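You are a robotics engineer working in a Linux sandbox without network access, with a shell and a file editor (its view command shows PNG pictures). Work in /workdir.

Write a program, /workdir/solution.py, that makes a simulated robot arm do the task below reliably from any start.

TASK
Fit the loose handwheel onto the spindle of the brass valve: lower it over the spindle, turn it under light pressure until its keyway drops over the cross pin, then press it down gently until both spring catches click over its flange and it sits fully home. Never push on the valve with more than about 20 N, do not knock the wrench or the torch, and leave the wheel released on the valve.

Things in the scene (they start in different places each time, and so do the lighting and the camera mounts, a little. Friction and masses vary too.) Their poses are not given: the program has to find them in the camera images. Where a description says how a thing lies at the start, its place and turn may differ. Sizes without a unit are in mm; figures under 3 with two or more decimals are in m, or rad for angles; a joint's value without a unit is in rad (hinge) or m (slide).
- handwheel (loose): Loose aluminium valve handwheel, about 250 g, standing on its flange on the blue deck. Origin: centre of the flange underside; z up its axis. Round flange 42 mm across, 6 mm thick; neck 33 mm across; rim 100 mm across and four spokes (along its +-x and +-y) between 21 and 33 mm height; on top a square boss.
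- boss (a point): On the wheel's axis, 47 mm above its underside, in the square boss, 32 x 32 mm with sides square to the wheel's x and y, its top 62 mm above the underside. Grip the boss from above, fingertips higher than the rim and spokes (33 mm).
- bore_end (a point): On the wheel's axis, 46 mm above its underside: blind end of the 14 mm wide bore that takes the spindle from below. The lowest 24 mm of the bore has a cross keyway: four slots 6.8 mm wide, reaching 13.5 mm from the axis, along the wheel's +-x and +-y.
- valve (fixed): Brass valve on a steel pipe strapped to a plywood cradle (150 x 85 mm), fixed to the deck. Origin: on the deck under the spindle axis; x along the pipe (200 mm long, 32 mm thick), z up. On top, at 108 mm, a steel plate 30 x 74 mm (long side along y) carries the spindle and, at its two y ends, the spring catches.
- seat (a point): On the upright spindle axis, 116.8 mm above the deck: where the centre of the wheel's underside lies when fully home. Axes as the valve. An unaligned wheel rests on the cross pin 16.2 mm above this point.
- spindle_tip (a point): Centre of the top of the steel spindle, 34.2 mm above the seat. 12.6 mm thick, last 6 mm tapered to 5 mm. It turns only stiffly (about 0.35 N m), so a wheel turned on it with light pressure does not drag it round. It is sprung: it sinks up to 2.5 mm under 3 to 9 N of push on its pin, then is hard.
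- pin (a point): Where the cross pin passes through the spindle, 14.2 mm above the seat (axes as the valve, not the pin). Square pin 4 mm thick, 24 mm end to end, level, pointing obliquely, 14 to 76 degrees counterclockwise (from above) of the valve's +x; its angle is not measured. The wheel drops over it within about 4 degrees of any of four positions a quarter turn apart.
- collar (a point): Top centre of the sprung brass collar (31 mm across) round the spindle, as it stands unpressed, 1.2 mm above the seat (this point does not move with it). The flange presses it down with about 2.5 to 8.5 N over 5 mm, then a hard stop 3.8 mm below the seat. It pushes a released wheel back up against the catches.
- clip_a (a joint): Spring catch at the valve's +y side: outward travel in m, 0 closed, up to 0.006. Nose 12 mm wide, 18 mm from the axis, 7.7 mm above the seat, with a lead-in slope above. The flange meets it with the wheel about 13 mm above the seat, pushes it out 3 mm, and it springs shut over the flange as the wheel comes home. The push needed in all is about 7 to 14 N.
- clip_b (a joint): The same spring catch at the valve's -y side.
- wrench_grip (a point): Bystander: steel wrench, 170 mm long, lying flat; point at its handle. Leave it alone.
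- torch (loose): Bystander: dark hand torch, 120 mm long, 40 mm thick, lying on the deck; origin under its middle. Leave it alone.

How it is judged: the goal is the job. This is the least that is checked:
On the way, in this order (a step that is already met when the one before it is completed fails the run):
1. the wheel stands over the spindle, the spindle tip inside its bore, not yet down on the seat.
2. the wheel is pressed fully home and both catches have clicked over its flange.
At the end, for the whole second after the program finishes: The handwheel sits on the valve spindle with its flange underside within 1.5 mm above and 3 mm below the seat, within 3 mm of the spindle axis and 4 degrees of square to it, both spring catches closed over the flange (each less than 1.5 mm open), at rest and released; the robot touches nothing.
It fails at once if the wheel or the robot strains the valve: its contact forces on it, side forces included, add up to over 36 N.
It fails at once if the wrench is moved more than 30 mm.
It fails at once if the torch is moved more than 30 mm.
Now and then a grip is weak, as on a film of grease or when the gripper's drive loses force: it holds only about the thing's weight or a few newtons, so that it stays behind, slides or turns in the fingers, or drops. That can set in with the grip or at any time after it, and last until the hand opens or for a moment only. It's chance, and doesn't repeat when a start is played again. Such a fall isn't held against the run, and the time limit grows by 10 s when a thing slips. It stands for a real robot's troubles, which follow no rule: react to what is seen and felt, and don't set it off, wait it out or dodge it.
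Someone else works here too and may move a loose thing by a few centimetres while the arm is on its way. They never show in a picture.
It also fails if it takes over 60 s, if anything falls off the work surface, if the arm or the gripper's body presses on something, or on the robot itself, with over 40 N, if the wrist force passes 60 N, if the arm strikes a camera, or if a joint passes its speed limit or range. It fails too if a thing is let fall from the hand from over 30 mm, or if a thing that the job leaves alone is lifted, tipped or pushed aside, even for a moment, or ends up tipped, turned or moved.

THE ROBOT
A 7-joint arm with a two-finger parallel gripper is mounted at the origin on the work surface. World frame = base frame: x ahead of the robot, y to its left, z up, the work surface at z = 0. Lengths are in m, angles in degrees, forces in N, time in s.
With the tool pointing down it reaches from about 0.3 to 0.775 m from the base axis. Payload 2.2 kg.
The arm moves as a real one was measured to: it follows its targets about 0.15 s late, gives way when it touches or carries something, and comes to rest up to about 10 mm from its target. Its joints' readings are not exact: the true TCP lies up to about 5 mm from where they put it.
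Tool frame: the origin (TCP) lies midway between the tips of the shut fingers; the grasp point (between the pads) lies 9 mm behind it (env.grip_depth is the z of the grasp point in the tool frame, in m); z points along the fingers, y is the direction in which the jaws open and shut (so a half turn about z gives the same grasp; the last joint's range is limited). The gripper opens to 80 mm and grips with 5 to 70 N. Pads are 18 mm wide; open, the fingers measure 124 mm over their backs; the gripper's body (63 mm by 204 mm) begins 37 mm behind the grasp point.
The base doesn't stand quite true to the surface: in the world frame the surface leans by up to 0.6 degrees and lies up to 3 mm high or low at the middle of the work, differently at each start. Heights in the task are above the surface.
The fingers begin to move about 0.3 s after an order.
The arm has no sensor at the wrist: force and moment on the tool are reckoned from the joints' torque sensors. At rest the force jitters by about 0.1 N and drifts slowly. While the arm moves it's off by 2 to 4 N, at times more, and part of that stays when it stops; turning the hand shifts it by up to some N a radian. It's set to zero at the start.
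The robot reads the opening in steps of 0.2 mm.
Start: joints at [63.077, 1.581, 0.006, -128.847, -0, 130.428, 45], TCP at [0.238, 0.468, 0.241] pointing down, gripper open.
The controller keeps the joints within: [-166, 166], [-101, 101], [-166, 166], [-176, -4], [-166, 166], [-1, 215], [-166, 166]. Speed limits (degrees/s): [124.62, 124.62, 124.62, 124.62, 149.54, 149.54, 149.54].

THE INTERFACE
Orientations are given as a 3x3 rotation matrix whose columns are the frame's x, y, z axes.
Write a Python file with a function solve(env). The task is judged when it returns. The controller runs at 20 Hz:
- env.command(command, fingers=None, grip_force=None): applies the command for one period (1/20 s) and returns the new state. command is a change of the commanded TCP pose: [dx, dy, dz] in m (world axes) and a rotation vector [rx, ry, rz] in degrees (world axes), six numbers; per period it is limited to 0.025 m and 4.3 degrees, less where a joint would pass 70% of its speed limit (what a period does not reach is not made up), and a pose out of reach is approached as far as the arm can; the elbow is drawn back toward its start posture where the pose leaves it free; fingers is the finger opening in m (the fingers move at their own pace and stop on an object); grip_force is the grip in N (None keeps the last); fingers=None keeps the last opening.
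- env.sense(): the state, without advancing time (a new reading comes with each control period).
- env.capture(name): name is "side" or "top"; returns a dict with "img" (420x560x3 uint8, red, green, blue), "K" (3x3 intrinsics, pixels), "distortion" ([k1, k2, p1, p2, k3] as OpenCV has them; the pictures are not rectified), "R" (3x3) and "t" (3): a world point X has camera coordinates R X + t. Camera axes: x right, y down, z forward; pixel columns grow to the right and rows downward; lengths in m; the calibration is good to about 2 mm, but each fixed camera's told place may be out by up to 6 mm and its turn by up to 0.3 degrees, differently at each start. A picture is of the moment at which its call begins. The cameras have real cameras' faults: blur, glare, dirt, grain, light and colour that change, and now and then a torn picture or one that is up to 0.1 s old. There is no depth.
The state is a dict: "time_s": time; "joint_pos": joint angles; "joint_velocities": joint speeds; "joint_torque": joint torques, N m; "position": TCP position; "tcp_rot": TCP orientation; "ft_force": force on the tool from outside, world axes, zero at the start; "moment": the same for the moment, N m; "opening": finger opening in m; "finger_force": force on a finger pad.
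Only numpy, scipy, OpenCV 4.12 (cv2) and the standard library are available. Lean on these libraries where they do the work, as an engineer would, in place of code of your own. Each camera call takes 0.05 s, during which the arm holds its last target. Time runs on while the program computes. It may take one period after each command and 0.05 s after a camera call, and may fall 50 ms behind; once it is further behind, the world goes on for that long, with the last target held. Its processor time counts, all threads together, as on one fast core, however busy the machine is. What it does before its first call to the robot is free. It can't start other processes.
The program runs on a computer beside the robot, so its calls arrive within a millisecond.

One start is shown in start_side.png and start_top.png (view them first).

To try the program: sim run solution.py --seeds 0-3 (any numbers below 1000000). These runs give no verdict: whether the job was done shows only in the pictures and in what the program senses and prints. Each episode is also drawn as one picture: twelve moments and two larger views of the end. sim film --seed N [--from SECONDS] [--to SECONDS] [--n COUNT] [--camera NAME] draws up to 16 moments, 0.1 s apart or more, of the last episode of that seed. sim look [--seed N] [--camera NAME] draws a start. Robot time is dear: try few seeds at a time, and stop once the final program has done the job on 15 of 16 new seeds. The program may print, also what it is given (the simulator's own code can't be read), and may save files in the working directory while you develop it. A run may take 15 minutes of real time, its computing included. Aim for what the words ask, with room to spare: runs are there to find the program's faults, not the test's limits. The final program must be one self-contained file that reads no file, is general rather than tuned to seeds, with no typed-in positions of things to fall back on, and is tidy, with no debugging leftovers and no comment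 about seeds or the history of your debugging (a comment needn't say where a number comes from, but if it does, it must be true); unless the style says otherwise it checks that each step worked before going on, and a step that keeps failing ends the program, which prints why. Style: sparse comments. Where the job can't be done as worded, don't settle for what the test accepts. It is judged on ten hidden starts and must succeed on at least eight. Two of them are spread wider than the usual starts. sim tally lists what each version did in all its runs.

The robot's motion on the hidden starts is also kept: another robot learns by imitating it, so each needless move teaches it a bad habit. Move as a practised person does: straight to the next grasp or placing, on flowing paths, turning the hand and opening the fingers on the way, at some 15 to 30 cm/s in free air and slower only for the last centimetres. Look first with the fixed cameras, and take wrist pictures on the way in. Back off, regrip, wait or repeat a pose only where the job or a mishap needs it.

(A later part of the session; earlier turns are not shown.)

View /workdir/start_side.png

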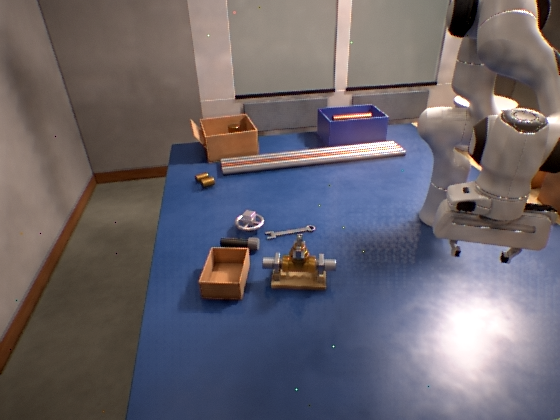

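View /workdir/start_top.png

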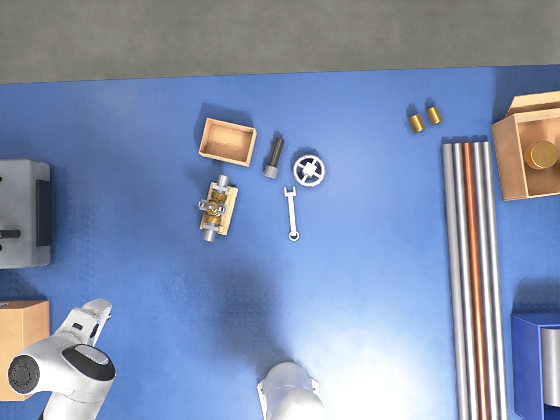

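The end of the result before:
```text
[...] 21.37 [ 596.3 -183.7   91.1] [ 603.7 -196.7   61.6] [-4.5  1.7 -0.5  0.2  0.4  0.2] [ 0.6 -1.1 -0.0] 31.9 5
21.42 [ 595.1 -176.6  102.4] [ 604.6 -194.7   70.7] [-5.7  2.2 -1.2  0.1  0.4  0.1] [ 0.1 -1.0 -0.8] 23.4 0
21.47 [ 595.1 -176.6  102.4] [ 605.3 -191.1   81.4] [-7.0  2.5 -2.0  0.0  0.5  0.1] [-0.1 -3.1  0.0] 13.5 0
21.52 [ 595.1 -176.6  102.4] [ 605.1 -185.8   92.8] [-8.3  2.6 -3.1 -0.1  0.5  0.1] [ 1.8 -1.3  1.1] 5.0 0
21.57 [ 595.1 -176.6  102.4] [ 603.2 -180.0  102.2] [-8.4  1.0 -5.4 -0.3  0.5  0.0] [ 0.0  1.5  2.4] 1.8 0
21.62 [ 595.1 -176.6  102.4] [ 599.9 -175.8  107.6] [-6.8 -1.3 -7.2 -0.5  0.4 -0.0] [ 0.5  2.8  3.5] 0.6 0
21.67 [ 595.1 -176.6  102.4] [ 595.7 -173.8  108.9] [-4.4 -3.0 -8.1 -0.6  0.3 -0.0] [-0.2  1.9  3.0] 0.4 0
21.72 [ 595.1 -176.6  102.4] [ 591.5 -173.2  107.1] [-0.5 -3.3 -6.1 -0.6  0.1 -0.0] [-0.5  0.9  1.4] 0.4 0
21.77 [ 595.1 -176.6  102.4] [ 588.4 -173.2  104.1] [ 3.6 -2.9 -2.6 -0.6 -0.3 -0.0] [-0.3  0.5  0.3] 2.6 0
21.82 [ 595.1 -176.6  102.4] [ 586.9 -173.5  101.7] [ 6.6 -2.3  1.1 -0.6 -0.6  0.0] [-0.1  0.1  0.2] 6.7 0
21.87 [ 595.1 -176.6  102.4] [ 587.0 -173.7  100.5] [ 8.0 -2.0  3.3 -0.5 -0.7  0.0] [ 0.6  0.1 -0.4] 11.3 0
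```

```bash
cd /workdir && cat p1.py p2.py | diff - solution.py && echo same; cat p2.py
```

```bash
cd /workdir && cat p1.py
```

```text
same
# ---------------------------------------------------------------- motion

class Arm:
    """Follows a goal pose, and trims away the sag and friction that the arm's own controller leaves."""
    LAG = np.repeat([[1.40, 1.22], [-0.55, -0.39]], 3, axis=1)  # second-order response per period
    MOST_TRIM = np.repeat([15 * MM, 4], 3)
    JOINT_STIFFNESS = np.diag([70, 64, 104, 67, 87, 45, 3.6])
    TOOL_STIFFNESS = np.diag(np.repeat([363, 5.6], 3))
    FRICTION = np.array([0.3, 1.3, 0.9, 1.1, 1.2, 1.2, 0.1])
    TO_RADIANS = np.repeat([1, np.pi / 180], 3)

    def __init__(self, env):
        self.env = env
        self.state = env.sense()
        self.goal, self.goal_rot = self.pos.copy(), self.rot.copy()
        self.sent, self.sent_rot = self.goal, self.goal_rot
        self.expected = np.zeros((3, 6))  # the last two poses and the last goal, from the present goal
        self.trim, self.error, self.error_rate = np.zeros((3, 6))
        self.velocity = np.zeros(3)
        self.sliding = np.zeros(7)        # each joint's direction of travel, -1 to 1
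        self.clock = self.time
        self.load = 0.0
        self.fingers = None

    pos = property(lambda self: self.state["position"])
    rot = property(lambda self: self.state["tcp_rot"])
    time = property(lambda self: self.state["time_s"])
    force = property(lambda self: self.state["ft_force"])
    opening = property(lambda self: self.state["opening"])
    grips_firmly = property(lambda self: self.state["finger_force"] > GRIP_FORCE / 3)

    def step(self, goal=None, rot=None, servo=1.0, free=True):
        """One control period. `servo` weights the trimming per axis; zero leaves that axis compliant.

        `free` says that the arm can follow, so that its joints' friction is to be met.
        """
        move = np.zeros(6)
        if goal is not None:
            move = np.r_[goal - self.goal, turn_between(self.goal_rot, rot)]
            self.expected -= move
            self.goal, self.goal_rot = goal, rot
        nudge = 0.14 * self.error * servo
        self.trim = np.clip(self.trim + nudge, -self.MOST_TRIM, self.MOST_TRIM)
        extra = self.give(move + nudge / 2, free) + self.trim + (0.1 * self.error + 0.5 * self.error_rate) * servo
        shift = limited(self.goal + extra[:3] - self.sent, 0.0249)
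        turn = limited(turn_between(self.sent_rot, spin(extra[3:]) @ self.goal_rot), 4.2)
        self.sent, self.sent_rot = self.sent + shift, spin(turn) @ self.sent_rot
        before, then = self.pos, self.time
        self.state = self.env.command([*shift, *turn], fingers=self.fingers, grip_force=GRIP_FORCE)
        self.velocity = (self.pos - before) / (self.time - then)
        self.compare()

    def give(self, move, free):
        """How far friction and the load will keep the arm from its target."""
        jac = jacobian(self.state, self.pos)
        if free:
            running = np.radians(self.state["joint_velocities"]) * DT
            travel = running + np.linalg.pinv(jac) @ (move * self.TO_RADIANS - jac @ running)
            self.sliding = np.clip(self.sliding + travel / 0.0028, -1, 1)
        stiffness = self.JOINT_STIFFNESS + jac.T @ self.TOOL_STIFFNESS @ jac
        return jac @ np.linalg.solve(stiffness, self.FRICTION * self.sliding + self.load * jac[2]) / self.TO_RADIANS

    def compare(self):
        """The error against where a merely late arm would be by now."""
        periods = int((self.time - self.clock) / DT + 0.4)
        if periods < 1:
            return
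        self.clock = self.time
        a, b = self.LAG
        for _ in range(periods):
            last, older, goal = self.expected
            self.expected = np.array([a * last + b * older + (1 - a - b) * goal, last, np.zeros(6)])
        error = self.expected[0] + np.r_[self.goal - self.pos, turn_between(self.rot, self.goal_rot)]
        error = np.r_[limited(error[:3], 10 * MM), limited(error[3:], 3)]
        self.error, self.error_rate = error, (error - self.error) / periods

    def refresh(self):
        self.state = self.env.sense()
        self.compare()

    def look(self, name, shots=1):
        """A picture, and the arm's state at its moment."""
        state = self.env.sense()
        view = View(name, [self.env.capture(name) for _ in range(shots)])
        self.refresh()
        return view, state

    def follow(self, path, rot, aim=None, looks=()):
        """Move along a path, turning to rot on the way; yields the distance left after each period.

        aim(), if given, returns a newer end pose, into which the motion is bent.
        looks are pairs of a distance from the end and a function that takes a picture there.
        """
        along = np.cumsum(np.r_[1e-6, np.linalg.norm(np.diff(path, axis=0), axis=1)])
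        start_rot = self.goal_rot
        turn = turn_between(start_rot, rot)
        speed = np.clip(along[-1] * 38 / (np.linalg.norm(turn) + 1e-6), 0.01, SPEED)
        left, pace, shift, twist = along[-1], 0.0, np.zeros(3), np.zeros(3)
        looks = [look for look in looks if look[0] < left]
        self.refresh()
        then = self.time - DT
        while left > 0:
            dt, then = min(self.time - then, 1.5 * DT), self.time
            look = looks.pop(0)[1] if looks and left < looks[0][0] else None
            if look:
                dt += DT / 2  # the target stands still during the picture
            end, end_rot = aim() if aim else (path[-1], rot)
            to_shift, to_twist = end - path[-1] - shift, turn_between(rot, end_rot) - twist
            shift = shift + limited(0.5 * to_shift, 0.12 * dt)
            twist = twist + limited(to_twist, 50 * dt)
            bending = max(np.linalg.norm(to_shift) / 0.12, np.linalg.norm(to_twist) / 50)
            pace = min(speed, pace + 0.7 * dt, np.sqrt(0.8 * left), left / max(0.27, 3.5 * bending))
            left = max(0.0, left - (pace + 0.008) * dt)
            done = along[-1] - left
            u = min(1, done / (0.85 * along[-1]))
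            self.step(np.array([np.interp(done, along, c) for c in path.T]) + shift,
                      spin(twist) @ spin(turn * u * u * (3 - 2 * u)) @ start_rot)
            if look:
                look()
            yield left

    def move(self, path, rot):
        for left in self.follow(path, rot):
            if left < 3 * MM:
                break

    def open_hand(self):
        self.fingers = OPEN
        for _ in range(30):
            self.step()
            if self.opening > BOSS + 15 * MM:
                break


def curve(*points):
    """A Bezier curve as a polyline."""
    u = np.linspace(0, 1, 80)[:, None]
    while len(points) > 1:
        points = [a + (b - a) * u for a, b in zip(points, points[1:])]
    return points[0]


class Fitting:
    """Works the held wheel onto the spindle by feel, starting in free air above it."""
    FREE = np.array([1, 1, 0, 1, 1, 1])
    YIELDING = np.array([0, 0, 0, 0.5, 0.5, 0])

    def __init__(self, arm, seat, grip, zero):
        self.arm, self.seat, self.grip = arm, seat, grip.copy()
        self.axis = seat.copy()
        self.yaw = yaw_of(arm.goal_rot)
        self.zero = zero  # the force reading with the wheel hanging free
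        self.heights, self.pushes = [], []

    wheel = property(lambda self: self.arm.pos + self.arm.rot @ self.grip)
    height = property(lambda self: (self.wheel - self.seat)[2])
    push = property(lambda self: (self.arm.force - self.zero)[2])
    sideways = property(lambda self: (self.arm.force - self.zero) * LEVEL)

    def step(self, force, speed=0.03, yielding=True, offset=0.0):
        """One period of sinking until the valve is pushed with `force`; if yielding, the spindle guides."""
        arm = self.arm
        if arm.opening < BOSS - 5 * MM:
            raise Mishap("the wheel slipped out of the hand")
        if yielding:
            self.axis += 0.25 * (self.wheel - self.axis) + 0.12 * MM * (self.sideways - limited(self.sideways, 2))
        rise = np.clip(0.28 * MM * (self.push - force), -speed * DT, 4 * MM)
        rot = hand_down(self.yaw)
        goal = (self.axis + offset - rot @ self.grip) * LEVEL + (arm.goal[2] + rise) * UP
        arm.step(goal, rot, self.YIELDING if yielding else self.FREE, free=not yielding)
        self.heights.append(self.height)
        self.pushes.append(self.push)

    def stalled(self, force, periods=3):
        return (len(self.pushes) >= periods and min(self.pushes[-periods:]) > force
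                and np.ptp(self.heights[-periods:]) < 0.3 * MM * min(periods, 6))

    def approach(self):
        """Down to the spindle's tip, no faster than the arm closes in on its axis."""
        forces = []
        for k in range(50):
            gap = self.height - TIP + 0.15 * self.arm.velocity[2]
            aligned = np.linalg.norm((self.wheel - self.axis)[:2]) < 1.6 * MM or k > 25
            if self.height > TIP + 4 * MM and self.push < 3:
                forces.append(self.arm.force)
                self.zero = np.median(forces[-6:], axis=0)
            if self.height < TIP + 4 * MM and aligned or self.stalled(3.5):
                return
            self.step(9, np.clip(4 * (gap - 2 * MM), 0.03 if aligned else 0.004, 0.03), yielding=False)

    def lower(self):
        """Over the spindle and onto the pin, led by the taper. False if the wheel stops on the tip instead."""
        touched = False
        for k in range(60):
            touched = touched or self.push > 2.5 or self.height < TIP - 6 * MM
            self.step(TURN_FORCE + 0.5, yielding=touched)
            if self.height < INSIDE and self.stalled(3):
                return True
            if k > 6 and self.stalled(4.5, 6 if np.linalg.norm(self.sideways) < 3 else 20):
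                break
        return self.height < INSIDE

    def search(self):
        """Slide the wheel on the tip until it sinks: to and fro along one slot, with a small weave across."""
        along, across = rot_z(self.yaw).T[:2]
        start, reach = self.seat, 9 * MM
        heading = np.copysign(1, along[1] * self.seat[1])
        for _ in range(4):
            level, self.axis = self.height, self.wheel
            for k in range(110):
                if (self.axis - start) @ along * heading > reach:
                    heading, reach = -heading, min(reach + 2 * MM, 14 * MM)
                self.axis = self.axis + heading * along * 0.014 * DT
                weave = min(2.5 + 0.06 * k, 7) * MM * np.sin(0.45 * k)
                self.step(TURN_FORCE, yielding=False, offset=weave * across)
                if level - self.height > (1 if np.linalg.norm(self.sideways) > 6 else 2.6) * MM:
                    break
                if np.linalg.norm(self.sideways) > 11:
                    heading = -heading
                    break
            else:
                return False
            self.axis = self.wheel
            if self.lower():
                return True
        return False

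    def turn(self, sense, span):
        """Turn under light pressure until the wheel drops. Returns the height it dropped from, or None."""
        first, torques = len(self.heights) - 1, []
        for _ in range(round(span / TURN_SPEED / DT)):
            if -sense * self.arm.state["joint_pos"][6] > 150:
                break
            level, push = np.median(self.heights[first:][-14:]), np.median(self.pushes[first:][-14:])
            self.yaw += sense * TURN_SPEED * DT
            self.step(TURN_FORCE)
            torques.append(-sense * self.arm.state["moment"][2])
            sunk = (level - self.height) / MM
            dropped = sunk > 0.5 and sunk + 0.35 * (push - self.push) > 1.7  # more than the spindle's spring gives
            blocked = min(torques[-2:]) - np.median(torques[-10:]) > 0.3
            if dropped or blocked:
                self.yaw = yaw_of(self.arm.rot) + sense * (-3 if blocked else 1)
                return level
        return None

    def press(self, level):
        """Push until the wheel stops. True if that is past the catches, on the collar's hard stop."""
        for _ in range(80):
            home = level - self.height > 15 * MM or self.height < 0
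            if home and self.stalled(11, 2) or self.stalled(PRESS_FORCE - 1.5, 8):
                return home
            self.step(13.5 if home else PRESS_FORCE, 0.026)
        return False

    def ease(self, force):
        for _ in range(15):
            if self.push < force + 1.5:
                return
            self.step(force)

    def key_and_press(self):
        """True once the wheel is home. A drop that was only the fingers sliding leads to more turning."""
        sense = -1
        for _ in range(4):
            level = self.turn(sense, 100)
            if level is None:
                sense = -sense
            elif self.press(level):
                return True
            self.ease(TURN_FORCE)
        return False

    def release(self):
        """Open the fingers, and take the load off the arm before they let go."""
        arm = self.arm
        arm.fingers = OPEN
        rest, rot = arm.pos.copy(), arm.rot.copy()
        for _ in range(30):
            arm.load, arm.trim, arm.sliding = 0.6 * arm.load, 0.6 * arm.trim, 0.6 * arm.sliding
            arm.step(rest + 0.6 * (arm.goal - rest), rot, servo=0, free=False)
            if arm.opening > BOSS + 8 * MM:
                arm.load = 0.0
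                return
        raise Mishap("the fingers do not open")


# ---------------------------------------------------------------- the job

ON_DECK = "wheel", 0.0
ON_VALVE = "valve", SEAT + ON_PIN
HAND_YAW = 68  # shows the jaws to the side camera


class Job:
    def __init__(self, env):
        self.belief = Belief()
        self.arm = Arm(env)
        self.base = None  # where the loose wheel stands; None while it is held or lost
        self.valve_yaw = self.wheel_rot = self.wheel_pixel = self.backdrop = None

    def place(self, name, height):
        return self.belief.for_arm(name, height, self.arm.state)

    def from_valve(self, points):
        return np.linalg.norm((points - self.place("valve", 0))[..., :2], axis=-1)

    def survey(self):
        belief = self.belief
        for _ in range(3):
            top, state = self.arm.look("top", 3)
            side, _ = self.arm.look("side", 3)
            valve, wheel = find_valve(top), find_wheel(top)
            if valve and wheel:
                break
        else:
            raise Mishap("the valve and the wheel were not both found")
        middle, rot = valve
        self.valve_yaw = yaw_of(rot)
        point = belief.standing("valve", VALVE_MID)
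        belief.reset("valve", middle[:2])
        belief.sight(top, point, top.project(middle), 0.2)
        self.see_cap(top, state)
        rim = self.see_wheel(top, side, *wheel)
        pos = belief.apparent(side, point) - VALVE_MID * UP
        middle = Patch(side, VALVE, pos, rot).fit(pos, rot, VALVE_MID, turns=(), grey=0.5)[0]
        belief.sight(side, point, side.project(middle), (0.2, 0.4))
        hole = np.zeros(side.img.shape[:2], np.uint8)
        outline = side.outlines(WHEEL, rim - RIM * UP, self.wheel_rot).reshape(-1, 2)
        cv2.fillConvexPoly(hole, cv2.convexHull(np.int32(outline.round())), 1)
        self.backdrop = np.float32(cv2.inpaint(np.uint8(side.img), cv2.dilate(hole, None), 2, cv2.INPAINT_TELEA))

    def see_wheel(self, top, side, rim, rot):
        """Take in a wheel that the top camera found on the deck."""
        belief = self.belief
        point = belief.standing("wheel", RIM)
        belief.reset("wheel", rim[:2])
        belief.sight(top, point, top.project(rim), 0.2)
        expected = belief.apparent(side, point)
        rim, _, quality = track_wheel(side, expected - RIM * UP, rot, 6)
        if quality < 0.45 or not belief.sight(side, point, side.project(rim), 0.2):
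            rim = expected
        self.base, self.wheel_rot, self.wheel_pixel = ON_DECK, rot, side.project(rim)
        return rim

    def watch_wheel(self):
        """Follow the wheel if it has been moved. Returns the quality of the sighting."""
        point = self.belief.standing("wheel", RIM)
        for _ in range(2):  # a move counts only if a second picture shows it too
            side, _ = self.arm.look("side")
            expected = self.belief.apparent(side, point)
            rim, rot, quality = track_wheel(side, expected - RIM * UP, self.wheel_rot, 26)
            pixel = side.project(rim)
            if quality < 0.45 or np.linalg.norm(pixel - self.wheel_pixel) < 1.1:
                return quality
        self.belief.reset("wheel", side.at_height(pixel, expected[2])[:2])
        self.belief.sight(side, point, pixel, 0.2)
        self.wheel_pixel = pixel
        if abs(wrap(yaw_of(rot) - yaw_of(self.wheel_rot), 90)) > 13:
            self.wheel_rot = rot
        return quality

    def smear(self, view, point):
        """Allowance in pixels for a late picture of the moving hand."""
        return np.abs(view.project(point + 0.05 * self.arm.velocity) - view.project(point))

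    def see_cap(self, top, state):
        wrist = rot_z(45 - state["joint_pos"][6])
        point = self.belief.on_hand(state, wrist @ CAP)
        centre = self.belief.apparent(top, point)
        pixel = find_cap(top, centre, state["tcp_rot"] @ wrist @ CAP_AXES)
        if pixel is not None:
            slant = np.linalg.norm((centre - top.eye)[:2])
            self.belief.sight(top, point, pixel, 0.1 + slant ** 2 + self.smear(top, centre))

    def see_held(self, slides=(0,)):
        """Sight the held wheel, trying the given slides in the fingers. False if it has slipped."""
        belief = self.belief
        side, state = self.arm.look("side")
        point = belief.on_hand(state, -RIM * UP, held=True)
        rot = state["tcp_rot"] * (1, -1, -1)
        expected = belief.apparent(side, point)
        fits = []
        for slide in np.multiply(slides, MM):
            pos = expected - (RIM + slide) * rot[:, 2]
            patch = Patch(side, WHEEL, pos, rot, backdrop=self.backdrop, others=hand_parts(belief.grip + slide * UP))
            rim = patch.fit(pos, rot, RIM, turns=(), rounds=6)[0]
            fits.append((patch.evidence(rim - RIM * rot[:, 2], rot), rim))
        rim = max(fits, key=lambda fit: fit[0])[1]
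        slide = (rim - expected) @ side.R[1] / -side.R[1, 2]
        if slide > 4.5 * MM:
            belief.grip[2] += slide
            return False
        belief.sight(side, point, side.project(rim), 0.2 + self.smear(side, rim))
        return True

    def hand_yaw(self, place, choices):
        """The handiest of the given turns at which the gripper's body keeps off the valve."""
        def awkwardness(yaw):
            offset = np.abs((self.place("valve", 0) - place) @ rot_z(yaw))[:2]
            gap = np.linalg.norm(np.maximum(offset - (0.032, 0.102), 0))
            return abs(yaw - HAND_YAW) + 20 * max(0, 55 - gap / MM)
        return min(choices, key=awkwardness)

    def path_down(self, end):
        """An arc that clears the valve and comes down on `end` from above."""
        start = self.arm.goal
        over = end * LEVEL + max(start[2], end[2] + min(0.06, np.linalg.norm((end - start)[:2]))) * UP
        clear = min(0.175, start[2] - MM)
        for lift in np.arange(0, 0.14, 0.02):
            path = curve(start, (start + over) / 2 + lift * UP, (end + 4 * over) / 5 + lift * UP, end)
            if end[2] > SEAT or (path[self.from_valve(path) < 0.09, 2] > clear).all():
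                break
        return path

    def reach(self):
        """Bring the open fingers round the boss."""
        arm, (name, height) = self.arm, self.base
        end = self.place(name, height + GRIP)
        yaw, looks = yaw_of(self.wheel_rot), []
        if self.base == ON_DECK:
            yaw = self.hand_yaw(end, wrap(yaw, 90) + np.array([0, 90]))
            looks = [(0.115, self.watch_wheel), (0.055, self.watch_wheel),
                     (0.02, lambda: self.see_cap(*arm.look("top")))]

        def aim():
            return self.place(name, height + GRIP), hand_down(yaw + wrap(yaw_of(self.wheel_rot) - yaw, 90))

        arm.fingers = OPEN
        forces = []
        for left in arm.follow(self.path_down(end), hand_down(yaw), aim, looks):
            forces.append(arm.force[2])
            if left < 0.04 and forces[-1] - np.median(forces[-10:]) > 9 and arm.pos[2] > end[2] + 8 * MM:
                self.base = None
                arm.move(curve(arm.goal, arm.pos + 0.05 * UP), arm.goal_rot)
                raise Mishap("the fingers met something above the wheel")
            if left < 4 * MM:
                arm.fingers = 0.0

    def grasp(self):
        arm, belief = self.arm, self.belief
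        base, self.base = self.base, None
        for _ in range(20):
            if arm.opening < BOSS + 14 * MM:
                break
            arm.step()
        self.see_cap(*arm.look("top"))
        for _ in range(12):
            before = arm.opening
            arm.step(servo=0)
            if abs(before - arm.opening) < 0.3 * MM and abs(arm.opening - BOSS) < 1.5 * MM:
                break
        else:
            raise Mishap(f"the fingers closed to {arm.opening / MM:.0f} mm, not on the boss")
        if not arm.grips_firmly:
            arm.step(servo=0)
        if not arm.grips_firmly:
            self.base = base
            arm.open_hand()
            raise Mishap("the grip is weak")
        state, stood = arm.state, belief.standing(*base)
        belief.reset("grip", GRIP * UP)
        held = belief.on_hand(state, np.zeros(3), held=True)
        belief.update(lambda x: ((held(x) - stood(x)) @ state["tcp_rot"])[::2], (0.6 * MM, 0.4 * MM))
        self.see_held()
        arm.load = WEIGHT

    def carry(self):
        """To just above the spindle, with the keyway short of where the pin can lie. False after a slip."""
        arm = self.arm
        rot = hand_down(80 + wrap(self.valve_yaw - 80, 90))

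        def aim():
            return self.place("valve", SEAT + TIP + 20 * MM) - rot @ self.belief.grip, rot

        start, end = arm.goal, aim()[0]
        away = (start - end) * LEVEL / self.from_valve(start) + 0.6 * UP
        for bend in np.arange(0, 0.2, 0.02):
            path = curve(start, start + 0.17 * UP + bend * away, end + 0.06 * UP, end)
            level_with_plate = (path[:, 2] > 0.1) & (path[:, 2] < 0.17)
            if (self.from_valve(path[level_with_plate]) > 0.105).all():
                break
        for left in arm.follow(path, rot, aim):
            if arm.opening < BOSS - 5 * MM:
                raise Mishap("the wheel slipped out of the hand")
            if left < 1 * MM:
                break
        self.see_cap(*arm.look("top"))
        arm.step()
        return self.see_held((0, 7, 14)) and arm.grips_firmly

    def mount(self):
        """Carry the wheel over and lower it onto the pin."""
        arm, belief = self.arm, self.belief
        firm = self.carry()
        fitting = Fitting(arm, self.place("valve", SEAT), belief.grip, arm.force)
        fitting.approach()
        if not (fitting.lower() or fitting.search()):
            self.put_back()
            raise Mishap("the bore did not find the spindle")
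        held, seat = belief.on_hand(arm.state, np.zeros(3), held=True), belief.standing("valve", SEAT)
        belief.update(lambda x: (held(x) - seat(x))[:2], 1 * MM)
        if not firm:
            self.leave(fitting)
            raise Mishap("the wheel slid in the fingers")
        return fitting

    def leave(self, fitting):
        """Let go of the wheel on the spindle."""
        fitting.release()
        self.base, self.wheel_rot = ON_VALVE, rot_z(yaw_of(self.arm.rot))

    def put_back(self):
        arm, spot = self.arm, self.place("wheel", 0)
        end = spot + 25 * MM * UP - arm.goal_rot @ self.belief.grip
        arm.move(curve(arm.goal, arm.goal + 0.1 * UP, end + 0.17 * UP, end), arm.goal_rot)
        setting = Fitting(arm, spot, self.belief.grip, arm.force)
        for _ in range(40):
            setting.step(6, yielding=False)
            if setting.stalled(3):
                break
        setting.release()
        self.base, self.wheel_rot = ON_DECK, rot_z(yaw_of(arm.rot))

    def recover(self):
        """Find a wheel that was missed or lost."""
        arm = self.arm
        lost, arm.load = arm.load > 0, 0.0
        arm.open_hand()
        self.wheel_rot = rot_z(yaw_of(arm.rot))
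        if lost and self.from_valve(arm.pos) < 0.02 and self.height_on_valve() is not None:
            self.base = ON_VALVE
            return
        last = arm.pos
        if lost and np.linalg.norm((last - self.place("wheel", 0))[:2]) < 0.07 and self.watch_wheel() > 0.7:
            self.base = ON_DECK
            return
        for _ in range(3):
            self.stand_aside()
            top, side = arm.look("top", 3)[0], arm.look("side", 3)[0]
            wheel = find_wheel(top, 0.76)
            if wheel:
                self.see_wheel(top, side, *wheel)
                return
            poses = find_tipped(top, last)
            if poses:
                self.set_upright(self.see_tipped(top, side, poses))
        raise Mishap("the wheel does not stand upright anywhere on the deck")

    def see_tipped(self, top, side, poses):
        """Take in a tipped wheel. Returns its axis, in the pose that the side camera favours."""
        rim, point = poses[0][0], self.belief.standing("wheel", TIPPED_RIM)
        self.belief.reset("wheel", rim[:2])
        self.belief.sight(top, point, top.project((rim + poses[1][0]) / 2), 0.5)

        def evidence(rot):
            pos = self.belief.apparent(side, point) - RIM * rot[:, 2]
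            patch = Patch(side, WHEEL, pos, rot, backdrop=self.backdrop)
            return patch.evidence(patch.fit(pos, rot, RIM, turns=())[0] - RIM * rot[:, 2], rot)

        return max((rot for _, rot in poses), key=evidence)[:, 2]

    def stand_aside(self):
        """Swing the arm out of the top camera's way."""
        arm = self.arm
        bearing = min(np.degrees(np.arctan2(arm.goal[1], arm.goal[0])) + 45, 63)
        end = rot_z(bearing) @ (0.45, 0, 0.24)
        arm.move(curve(arm.goal, *[arm.goal * LEVEL + end * UP] * 2, end), hand_down(HAND_YAW))

    def set_upright(self, axis):
        """Press the raised side of a tipped wheel's rim until the wheel rocks back onto its flange."""
        arm = self.arm
        if self.from_valve(self.place("wheel", 0)) < 0.08:
            raise Mishap("the wheel leans on the valve")
        outward = -axis * LEVEL / np.linalg.norm(axis[:2])
        touch = self.place("wheel", 68 * MM) + 35 * MM * outward
        hand = hand_down(self.hand_yaw(touch, range(20, 125, 15)))
        arm.fingers = 0.0
        arm.move(self.path_down(touch + 6 * MM * UP), hand)
        unloaded = arm.force[2]
        for _ in arm.follow(curve(arm.goal, touch - 4 * MM * UP, touch + (20 * outward - 18 * UP) * MM), hand):
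            if arm.force[2] - unloaded > 12:
                break
        arm.fingers = OPEN

    def height_on_valve(self):
        """How far above the seat the side camera sees the wheel on the spindle, or None."""
        side, _ = self.arm.look("side")
        seat = self.belief.apparent(side, self.belief.standing("valve", SEAT))
        rot = rot_z(yaw_of(self.arm.rot))
        fits = []
        for height in (0, ON_PIN / 2, ON_PIN):
            pos = seat + height * UP
            hand = hand_parts(UP * (self.arm.pos - self.place("valve", SEAT + height)))
            patch = Patch(side, WHEEL, pos, rot, backdrop=self.backdrop, others=hand)
            pos = patch.fit(pos, rot, RIM, turns=(), rounds=6)[0] - RIM * UP
            fits.append((patch.evidence(pos, rot), (pos - seat) @ side.R[1] / side.R[1, 2]))
        evidence, height = max(fits)
        return height if evidence > 0.2 else None

    def attempt(self):
        arm = self.arm
        self.reach()
        on_valve, unloaded = self.base[0] == "valve", arm.force
        self.grasp()
        if on_valve:
            fitting = Fitting(arm, self.place("valve", SEAT), self.belief.grip, unloaded - WEIGHT * UP)
            fitting.lower()
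        else:
            fitting = self.mount()
        home = fitting.key_and_press()
        self.leave(fitting)
        if not home:
            raise Mishap("the wheel does not go home on the spindle")
        arm.move(curve(arm.goal, arm.goal + 0.06 * UP), arm.goal_rot)
        height = self.height_on_valve()
        if height is None:
            height = self.height_on_valve()
        if height is None:
            self.base = None
            raise Mishap("the released wheel is not seen on the valve")
        if height > 9 * MM:
            raise Mishap("the released wheel stands above its seat")

    def run(self):
        self.survey()
        for tries_left in reversed(range(5)):
            try:
                return self.attempt()
            except Mishap as why:
                if not tries_left or self.arm.time > 50:
                    raise
                print("Trying again:", why)
            if self.base is None:
                self.recover()


def solve(env):
    try:
        Job(env).run()
        print("The wheel is home and released.")
    except Mishap as why:
        print("Stopped:", why)
```

```text
"""Fit the handwheel onto the valve spindle.

Rendered models locate the wheel and the valve in the two fixed cameras. A Kalman filter ties the
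cameras to the arm, from sightings of the wrist and of the held wheel. The fitting is done by feel.
"""
import cv2
import numpy as np
from scipy.optimize import least_squares
from scipy.spatial.transform import Rotation

cv2.setNumThreads(1)

MM = 1e-3
DT = 0.05
UP = np.array([0.0, 0.0, 1.0])
LEVEL = np.array([1.0, 1.0, 0.0])

SEAT = 116.8 * MM
TIP = 34.2 * MM         # above the seat
ON_PIN = 16.2 * MM      # above the seat
INSIDE = 23 * MM        # a wheel lower than this above the seat has the spindle in its bore
RIM = 27 * MM           # above the wheel's underside
TIPPED_RIM = 34 * MM    # rim centre of a tipped wheel above the deck
GRIP = 42 * MM          # fingertips above the wheel's underside
BOSS = 32 * MM
VALVE_MID = 50 * MM

# The dark round cap on top of the wrist, from the TCP, in tool axes with the last joint at 45 degrees.
CAP = np.array([-0.4, 1.7, -291.0]) * MM
CAP_AXES = Rotation.from_euler("y", -10, degrees=True).as_matrix()[:, :2]
CAP_RADIUS = 33.7

OPEN = 66 * MM
SPEED = 0.26
TURN_SPEED = 25
WEIGHT = 2.45
GRIP_FORCE = 60
TURN_FORCE = 6.5
PRESS_FORCE = 17


class Mishap(Exception):
    """A step did not work."""


def rot_z(deg):
    c, s = np.cos(np.radians(deg)), np.sin(np.radians(deg))
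    return np.array([[c, -s, 0], [s, c, 0], [0, 0, 1]])


def spin(rotvec):
    return Rotation.from_rotvec(rotvec, degrees=True).as_matrix()


def turn_between(start, end):
    return Rotation.from_matrix(end @ start.T).as_rotvec(degrees=True)


def hand_down(yaw):
    return rot_z(yaw) * (1, -1, -1)


def yaw_of(rot):
    return np.degrees(np.arctan2(rot[1, 0], rot[0, 0]))


def wrap(angle, period):
    return (angle + period / 2) % period - period / 2


def limited(vector, most):
    return vector * min(1, most / (np.linalg.norm(vector) + 1e-12))


# ---------------------------------------------------------------- models
# A part is (material, is_round, centre, half sizes, axes); a round part lies along its own z.

def box(material, centre, size):
    return material, False, np.array(centre) * MM, np.array(size) * MM / 2, np.eye(3)


def post(material, width, z0, z1):
    return material, True, UP * (z0 + z1) * MM / 2, np.array([width, width, z1 - z0]) * MM / 2, np.eye(3)


def rod(material, centre, width, length, turn=0):
    axes = rot_z(turn) @ np.array([[0, 0, 1], [1, 0, 0], [0, 1, 0]])
    return material, True, np.array(centre) * MM, np.array([width, width, length]) * MM / 2, axes


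WHEEL = [post("hub", 42, 0, 6), post("hub", 33, 6, 33), box("boss", (0, 0, 47.5), (32, 32, 29)),
         *(rod("spoke", (0, 0, 27), 9, 88, a) for a in (0, 90)),
         *(rod("rim", rot_z(a) @ (44, 0, 27), 12, 19.5, a + 90) for a in np.arange(0, 360, 22.5))]
VALVE = [box("wood", (0, 0, 7), (150, 85, 14)), rod("pipe", (0, 0, 52.5), 32, 200),
         rod("brass", (0, 0, 52.5), 50, 96), post("brass", 47, 52, 103), post("brass", 53, 75, 93),
         box("steel", (0, 0, 106), (30, 74, 4)), post("brass", 31, 108, 118), post("pipe", 12.6, 118, 149),
         *(part for s in (-1, 1) for part in (
             box("wood", (s * 59.3, 0, 21), (23, 57, 42)), box("steel", (s * 59.3, 0, 38), (13.5, 46, 75)),
             box("steel", (0, s * 26, 119.5), (15, 19, 23))))]
CORNERS = np.array([[x, y, z] for x in (-1, 1) for y in (-1, 1) for z in (-1, 1)])


def hand_parts(grip):
    """The hand in the frame of a wheel whose origin lies at `grip` in the tool frame."""
    x, z = -grip[0] / MM, grip[2] / MM
    return [box("hand", (x, 0, z + 83), (44, 200, 70)),
            *(part for s in (-1, 1) for part in (
                box("pad", (x, s * 19.5, z + 9), (18, 7, 18)), box("finger", (x, s * 25.5, z + 14), (18, 6, 24)),
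                box("finger", (x, s * 32, z + 37), (20, 10, 22))))]


# ---------------------------------------------------------------- vision

class View:
    """A picture (one shot, or the median of three) with its camera model."""

    def __init__(self, name, shots):
        self.name = name
        img = shots[0]["img"]
        if len(shots) == 3:
            a, b, c = (s["img"] for s in shots)
            img = np.clip(c, np.minimum(a, b), np.maximum(a, b))
        self.img = img.astype(np.float32)
        self.K, self.dist, self.R, self.t = (np.array(shots[0][k], float) for k in ("K", "distortion", "R", "t"))
        self.eye = -self.R.T @ self.t

    def project(self, points):
        c = points @ self.R.T + self.t
        x, y = c[..., 0] / c[..., 2], c[..., 1] / c[..., 2]
        k1, k2, p1, p2, k3 = self.dist
        r = x * x + y * y
        gain = 1 + r * (k1 + r * (k2 + r * k3))
        u = x * gain + 2 * p1 * x * y + p2 * (r + 2 * x * x)
        v = y * gain + 2 * p2 * x * y + p1 * (r + 2 * y * y)
        return np.stack([self.K[0, 0] * u + self.K[0, 2], self.K[1, 1] * v + self.K[1, 2]], -1)

    def rays(self, pixels):
        n = cv2.undistortPoints(np.asarray(pixels, float).reshape(-1, 1, 2), self.K, self.dist)[:, 0]
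        return np.c_[n, np.ones(len(n))] @ self.R

    def at_height(self, pixel, z):
        ray = self.rays(pixel)[0]
        return self.eye + ray * (z - self.eye[2]) / ray[2]

    def outlines(self, parts, pos, rot):
        corners = np.array([centre + (CORNERS * half) @ axes.T for _, _, centre, half, axes in parts])
        return self.project(corners @ rot.T + pos)


def cast(origin, rays, is_round, half):
    """Depth (inf for a miss) and normal at which rays enter a part, in its own frame."""
    rays = rays + np.float32(1e-9)
    near, far = [], []
    for k in ((2,) if is_round else (0, 1, 2)):
        mid, span = -origin[k] / rays[k], half[k] / np.abs(rays[k])
        near.append(mid - span)
        far.append(mid + span)
    if is_round:
        a = rays[0] ** 2 + rays[1] ** 2
        mid = -(origin[0] * rays[0] + origin[1] * rays[1]) / a
        gap = (half[0] ** 2 - (origin[0] * rays[1] - origin[1] * rays[0]) ** 2 / a) / a
        span = np.sign(gap) * np.sqrt(np.abs(gap))
        near.append(mid - span)
        far.append(mid + span)
    depth = np.max(near, 0)
    if is_round:
        wall = (near[1] == depth) / half[0]
        normal = [(origin[0] + depth * rays[0]) * wall, (origin[1] + depth * rays[1]) * wall,
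                  -np.sign(rays[2]) * (wall == 0)]
    else:
        normal = -np.sign(rays) * (np.array(near) == depth)
    return np.where(depth < np.min(far, 0), depth, np.inf), np.array(normal, np.float32)


class Patch:
    """The piece of a picture round a thing, to be compared with renderings of its model."""
    FINE = 3

    def __init__(self, view, parts, pos, rot, margin=7, backdrop=None, others=()):
        self.view, self.parts = view, [*parts, *others]
        self.materials = list(dict.fromkeys(part[0] for part in self.parts))
        self.own = len({part[0] for part in parts})
        px = view.outlines(parts, pos, rot).reshape(-1, 2)
        edge = np.array(view.img.shape[1::-1])
        self.lo = np.clip(px.min(0) - margin, 0, edge - 8).astype(int)
        hi = np.clip(px.max(0) + margin + 1, self.lo + 8, edge).astype(int)
        self.size = hi - self.lo
        area = np.s_[self.lo[1]:hi[1], self.lo[0]:hi[0]]
        self.img = cv2.GaussianBlur(view.img[area], (0, 0), 0.6)
        self.backdrop = None if backdrop is None else cv2.GaussianBlur(backdrop[area], (0, 0), 0.6) / 100
        grid = np.dstack(np.mgrid[area][::-1])
        self.uv = ((grid - self.lo) / self.size - 0.5).astype(np.float32)
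        self.sight = view.rays(grid).reshape(*grid.shape[:2], 3).astype(np.float32)
        self.rays = cv2.resize(self.sight, None, fx=self.FINE, fy=self.FINE).transpose(2, 0, 1).copy()

    def render(self, pos, rot):
        """Four layers per material: its cover of each pixel, and that cover times the surface normal."""
        shape = self.rays.shape[1:]
        depth = np.full(shape, np.inf, np.float32)
        label = np.full(shape, -1, np.int8)
        shade = np.ones((4, *shape), np.float32)
        px = (self.view.outlines(self.parts, pos, rot) - self.lo + 0.5) * self.FINE
        starts, ends = np.maximum([px.min(1), px.max(1) + 1], 0).astype(int)
        for (material, is_round, centre, half, axes), a, b in zip(self.parts, starts, ends):
            area = np.s_[..., a[1]:b[1], a[0]:b[0]]
            frame = np.float32(rot @ axes)
            origin = np.float32(frame.T @ (self.view.eye - pos - rot @ centre))
            hit, normal = cast(origin, np.tensordot(frame.T, self.rays[area], 1), is_round, np.float32(half))
            front = hit < depth[area]
            np.copyto(depth[area], hit, where=front)
            np.copyto(shade[1:][area], np.tensordot(frame, normal, 1), where=front)
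            label[area][front] = self.materials.index(material)
        shade = cv2.merge(list(shade))
        layers = (cv2.copyTo(shade, np.uint8(label == m)) for m in range(len(self.materials)))
        layers = (cv2.resize(layer, tuple(self.size), interpolation=cv2.INTER_AREA) for layer in layers)
        return np.dstack([cv2.GaussianBlur(layer, (5, 5), 0.7) for layer in layers])

    def basis(self, pos, rot):
        """Layers whose mix should give the picture, and the pixels on or near the model."""
        layers = self.render(pos, rot)
        cover = layers[..., ::4].sum(2)
        own = layers[..., :4 * self.own:4].sum(2)
        near = cv2.dilate(np.uint8(own > 0.3), np.ones((7, 7), np.uint8)) > 0
        back = [np.ones_like(cover), self.uv, cv2.GaussianBlur(own, (0, 0), 3)]
        if self.backdrop is not None:
            back.append(self.backdrop)
        return np.dstack([layers, np.dstack(back) * (1 - cover)[..., None]]), near

    def evidence(self, pos, rot):
        """How much better the picture is explained with the model than without it, 0 to 1."""
        basis, near = self.basis(pos, rot)
        bare = [np.ones(near.shape), self.uv, basis[..., 4 * self.own:4 * len(self.materials)]]
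        if self.backdrop is not None:
            bare.append(self.backdrop)
        seen, misfits = self.img[near], []
        for a in (basis[near].astype(float), np.dstack(bare)[near]):
            misfits.append(np.abs(seen - a @ np.linalg.lstsq(a, seen, rcond=1e-4)[0]).sum())
        return 1 - misfits[0] / (misfits[1] + 1e-6)

    def fit(self, pos, rot, height, turns=(UP,), grey=1.0, rounds=10):
        """Shift the model across the view, and turn it about the given axes, to match the picture.

        Colours and light are free; grey is the weight of brightness against hue. Returns the point
        at `height` on the model's axis, the orientation, and the share of the picture explained.
        """
        img = self.img - (1 - grey) * self.img.mean(2, keepdims=True)
        weight = np.ones(img.shape[:2], np.float32)
        across = self.view.R[:2] * MM
        pivot = pos + rot[:, 2] * height
        gain, last = 1.0, 0.0
        for _ in range(rounds):
            basis, near = self.basis(pivot - rot[:, 2] * height, rot)
            if near.sum() < 100:
                return pivot, rot, 0.0
            root = np.sqrt(weight[near])[:, None]
            a = (basis[near] * root).astype(float)
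            solver = np.linalg.inv(a.T @ a + 0.02 * np.eye(a.shape[1]))
            model = np.tensordot(basis, solver @ (a.T @ (img[near] * root)), 1)
            error = img - model
            misfit = (error ** 2).sum(2)
            weight = 1 / (1 + misfit / (8 * np.median(misfit[near]) + 1))
            sight = self.sight[near]
            points = self.view.eye + sight * ((pivot - self.view.eye)[2] / sight[:, 2:])
            moves = [*across, *(np.cross(axis, points - pivot) * np.radians(1) for axis in turns)]
            flows = self.view.project(points) - np.array([self.view.project(points + m) for m in moves])
            gx, gy = (cv2.Sobel(model, -1, i, 1 - i, ksize=1, scale=0.5)[near] * root for i in (1, 0))
            changes = gx * flows[..., :1] + gy * flows[..., 1:]
            jac = np.stack([(c - a @ (solver @ (a.T @ c))).ravel() for c in changes], 1)
            step = np.linalg.solve(jac.T @ jac + np.eye(len(moves)), jac.T @ (error[near] * root).ravel())
            gain = gain * np.where(step * last < 0, 0.55, 1.1)
            last = step = np.clip(gain * step, -4, 4)
            pivot = pivot + step[:2] @ across
            if len(turns):
                rot = spin(step[2:] @ np.array(turns)) @ rot
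            if np.abs(step).max() < 0.08:
                break
        return pivot, rot, 1 - misfit[near].mean() / (img[near].var(0).sum() + 1e-6)


CELL = 4 * MM
DECK = np.dstack(np.mgrid[0.2:0.88:CELL, -0.48:0.48:CELL])


def deck_map(view, z):
    """The picture resampled on the deck grid at height z."""
    px = view.project(np.dstack([DECK, np.full(DECK.shape[:2], z)])).astype(np.float32)
    smooth = cv2.GaussianBlur(view.img, (0, 0), 0.7)
    return cv2.remap(smooth, px, None, cv2.INTER_LINEAR, borderMode=cv2.BORDER_REPLICATE)


def stencil(reach, turn):
    """|x| and |y| in mm of a turned thing's frame, on a piece of the deck grid."""
    n = round(reach * MM / CELL)
    return np.abs(np.tensordot(rot_z(-turn)[:2, :2], np.mgrid[-n:n + 1, -n:n + 1] * CELL / MM, 1))


def best_match(img, templates, within=None):
    """Score, place and turn of the best of {turn: template} in a deck map, or in the masked part of it."""
    n = len(templates[0])
    mean = cv2.blur(img, (n, n))
    spread = np.sqrt(np.maximum(cv2.blur(img * img, (n, n)) - mean * mean, 0) + 36)
    found = []
    for turn, template in templates.items():
        t = cv2.GaussianBlur(np.float32(template), (0, 0), 0.7)
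        scores = cv2.filter2D(img, -1, (t - t.mean()) / (t.std() * t.size)) / spread
        _, score, _, (j, i) = cv2.minMaxLoc(scores, within)
        found.append((score, np.r_[DECK[i, j], 0], turn))
    return max(found, key=lambda f: f[0])


def find_valve(top):
    """The valve's middle and orientation."""
    templates = {}
    for turn in range(-90, 90, 10):
        x, y = stencil(112, turn)
        steel = (x > 50) & (x < 100) & (y < np.where(x < 70, 23, 16)) | (x < 15) & (y > 16) & (y < 37)
        templates[turn] = np.where(steel, 0.55, (x < 75) & (y < 42.5))
    img = deck_map(top, 0.04)
    score, pos, turn = best_match(img[..., 0] - img[..., 2], templates)
    if score < 0.6:
        return None
    return Patch(top, VALVE, pos, rot_z(turn)).fit(pos, rot_z(turn), VALVE_MID, grey=0.5, rounds=14)[:2]


def find_wheel(top, least=0.6):
    """The upright wheel on the deck: rim centre and orientation."""
    templates = {}
    for turn in range(0, 90, 15):
        x, y = stencil(60, turn)
        r = np.hypot(x, y)
        templates[turn] = (r < 50) & ((r > 38) | (np.minimum(x, y) < 4.5) | (np.maximum(x, y) < 16))
    score, pos, turn = best_match(deck_map(top, 0.03)[..., 0].copy(), templates)
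    if score < least:
        return None
    return Patch(top, WHEEL, pos, rot_z(turn)).fit(pos, rot_z(turn), RIM)[:2]


def find_tipped(top, near):
    """A wheel that leans on its flange and rim: the two mirrored poses (rim centre, orientation), if any."""
    templates = {}
    for turn in range(0, 180, 15):
        x, y = stencil(60, turn)
        r = np.hypot(x / 0.79, y)
        templates[turn] = (r < 50) & (r > 37) | (x < 24) & (y < 17)
    within = np.uint8(np.linalg.norm(DECK - near[:2], axis=2) < 0.22)
    score, place, turn = best_match(deck_map(top, TIPPED_RIM)[..., 0].copy(), templates, within)
    if score < 0.6:
        return []

    def fit(lean, roll):
        rot = rot_z(lean) @ spin([0, 40, 0]) @ rot_z(roll)
        pos = place + TIPPED_RIM * UP - RIM * rot[:, 2]
        return Patch(top, WHEEL, pos, rot).fit(pos, rot, RIM, turns=(UP, rot[:, 2]))

    return [max((fit(lean, roll) for roll in (0, 30, 60)), key=lambda f: f[2])[:2] for lean in (turn, turn + 180)]


def track_wheel(view, pos, rot, reach):
    """The upright wheel within `reach` pixels of pos: rim centre, orientation and quality of the fit."""
    patch = Patch(view, WHEEL, pos, rot, margin=3)
    centre = patch.lo + (patch.size - 1) / 2
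    white = cv2.getRectSubPix(view.img, tuple(patch.size + 2 * reach), tuple(centre)).min(2)
    found = []
    for turn in ((0, -22.5, 22.5, 45) if reach > 10 else (0,)):
        cover = patch.render(pos, rot_z(turn) @ rot)[..., ::4]
        template = cover @ np.float32([0.3 if m == "hub" else 1 for m in patch.materials])
        _, score, _, place = cv2.minMaxLoc(cv2.matchTemplate(white, template, cv2.TM_CCOEFF_NORMED))
        found.append((score, place, turn))
    _, place, turn = max(found)
    rim = pos + RIM * UP
    pos = view.at_height(view.project(rim) + place - reach, rim[2]) - RIM * UP
    rot = rot_z(turn) @ rot
    return Patch(view, WHEEL, pos, rot).fit(pos, rot, RIM, turns=(UP,) if reach > 10 else ())


def find_cap(top, centre, axes):
    """Pixel of the wrist cap's centre, from a circle fitted to its dark-to-light edge."""
    angles = np.radians(np.arange(0, 360, 6))
    spokes = np.c_[np.cos(angles), np.sin(angles)]
    grey = cv2.GaussianBlur(cv2.cvtColor(top.img, cv2.COLOR_RGB2GRAY), (0, 0), 0.7)
    for reach, slack in ((15, 2.0), (5, 0.7)):
        radii = CAP_RADIUS + np.arange(-reach, reach, 0.25)
        px = top.project(centre + (spokes @ axes.T)[:, None] * radii[:, None] * MM).astype(np.float32)
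        profile = cv2.remap(grey, px, None, cv2.INTER_CUBIC, borderMode=cv2.BORDER_REPLICATE)
        rise = np.gradient(cv2.GaussianBlur(profile, (13, 1), 2), axis=1)
        edge = (radii[rise.argmax(1), None] * spokes)[rise.max(1) > 0.5]
        if len(edge) < 35:
            return None
        fit = least_squares(lambda c: np.hypot(*(edge - c[:2]).T) - c[2], [0, 0, CAP_RADIUS],
                            loss="cauchy", f_scale=slack, max_nfev=15)
        centre = centre + axes @ fit.x[:2] * MM
    if (np.abs(fit.fun) < 1).sum() < 36 or abs(fit.x[2] - CAP_RADIUS) > 1.5:
        return None
    return top.project(centre)


# ---------------------------------------------------------------- estimation

LINKS = [(0, 0, 0.333), (0, -90, 0), (0, 90, 0.316), (0.0825, 90, 0),
         (-0.0825, -90, 0.384), (0, 90, 0), (0.088, 90, 0)]


def jacobian(state, point):
    """How a point on the hand moves and turns per radian of each joint."""
    rot, pos, columns = np.eye(3), np.zeros(3), []
    for (a, twist, d), q in zip(LINKS, state["joint_pos"]):
        pos = pos + a * rot[:, 0]
        rot = rot @ spin([twist, 0, 0]) @ rot_z(q)
        pos = pos + d * rot[:, 2]
        columns.append(np.r_[np.cross(rot[:, 2], point - pos), rot[:, 2]])
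    return np.array(columns).T


class Belief:
    """Kalman filter over the errors of the cameras, the joints and the deck, and the places of things."""
    SPREAD = {"top": [2.8 * MM] * 3 + [0.14] * 3, "side": [2.8 * MM] * 3 + [0.14] * 3, "joints": [0.002] * 7,
              "deck": [2 * MM, 0.005, 0.005], "valve": [0.03] * 2, "wheel": [0.03] * 2,
              "grip": [0.02, 0.3 * MM, 0.02]}

    def __init__(self):
        ends = np.cumsum([len(s) for s in self.SPREAD.values()])
        self.at = {name: slice(end - len(s), end) for (name, s), end in zip(self.SPREAD.items(), ends)}
        self.x = np.zeros(ends[-1])
        self.cov = np.diag(np.concatenate(list(self.SPREAD.values())) ** 2)

    def reset(self, name, value):
        at = self.at[name]
        self.x[at] = value
        self.cov[at], self.cov[:, at] = 0, 0
        self.cov[at, at] = np.diag(np.square(self.SPREAD[name]))

    def update(self, misfit, noise, gate=4.5):
        """Take in a measurement, given as its misfit for a state. False if it is too unlikely."""
        error = misfit(self.x)
        jac = np.array([misfit(self.x + d) - error for d in np.eye(len(self.x)) * 1e-5]).T / 1e-5
        trust = np.linalg.inv(jac @ self.cov @ jac.T + np.eye(len(error)) * np.square(noise))
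        if error @ trust @ error > gate ** 2:
            return False
        gain = self.cov @ jac.T @ trust
        self.x = self.x - gain @ error
        self.cov = self.cov - gain @ jac @ self.cov
        return True

    def apparent(self, view, point, x=None):
        """Where point(x) would have to be to look the same to the camera as it is told to stand."""
        x = self.x if x is None else x
        error = x[self.at[view.name]]
        return view.eye + cv2.Rodrigues(np.radians(error[3:]))[0] @ (point(x) - view.eye) + error[:3]

    def sight(self, view, point, pixel, noise):
        return self.update(lambda x: view.project(self.apparent(view, point, x)) - pixel, noise)

    def standing(self, name, height):
        """The point at a height on the axis of a thing on the deck, as a function of the state."""
        def point(x):
            place, (rise, sx, sy) = x[self.at[name]], x[self.at["deck"]]
            z = rise + (place[0] - 0.5) * sx + place[1] * sy
            return np.array([place[0] - sx * height, place[1] - sy * height, z + height])
        return point

    def on_hand(self, state, offset, held=False):
        """A point in tool axes, from the TCP or from the held wheel's origin, as a function of the state."""
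        rot, nominal = state["tcp_rot"], state["position"] + state["tcp_rot"] @ offset
        levers = jacobian(state, nominal + held * rot @ self.grip)[:3]
        return lambda x: nominal + levers @ x[self.at["joints"]] + held * rot @ x[self.at["grip"]]

    def for_arm(self, name, height, state):
        """A point on a thing's axis, in terms of the arm's own readings."""
        error = jacobian(state, state["position"])[:3] @ self.x[self.at["joints"]]
        return self.standing(name, height)(self.x) - error

    @property
    def grip(self):
        """The held wheel's origin in the tool frame."""
        return self.x[self.at["grip"]]
```

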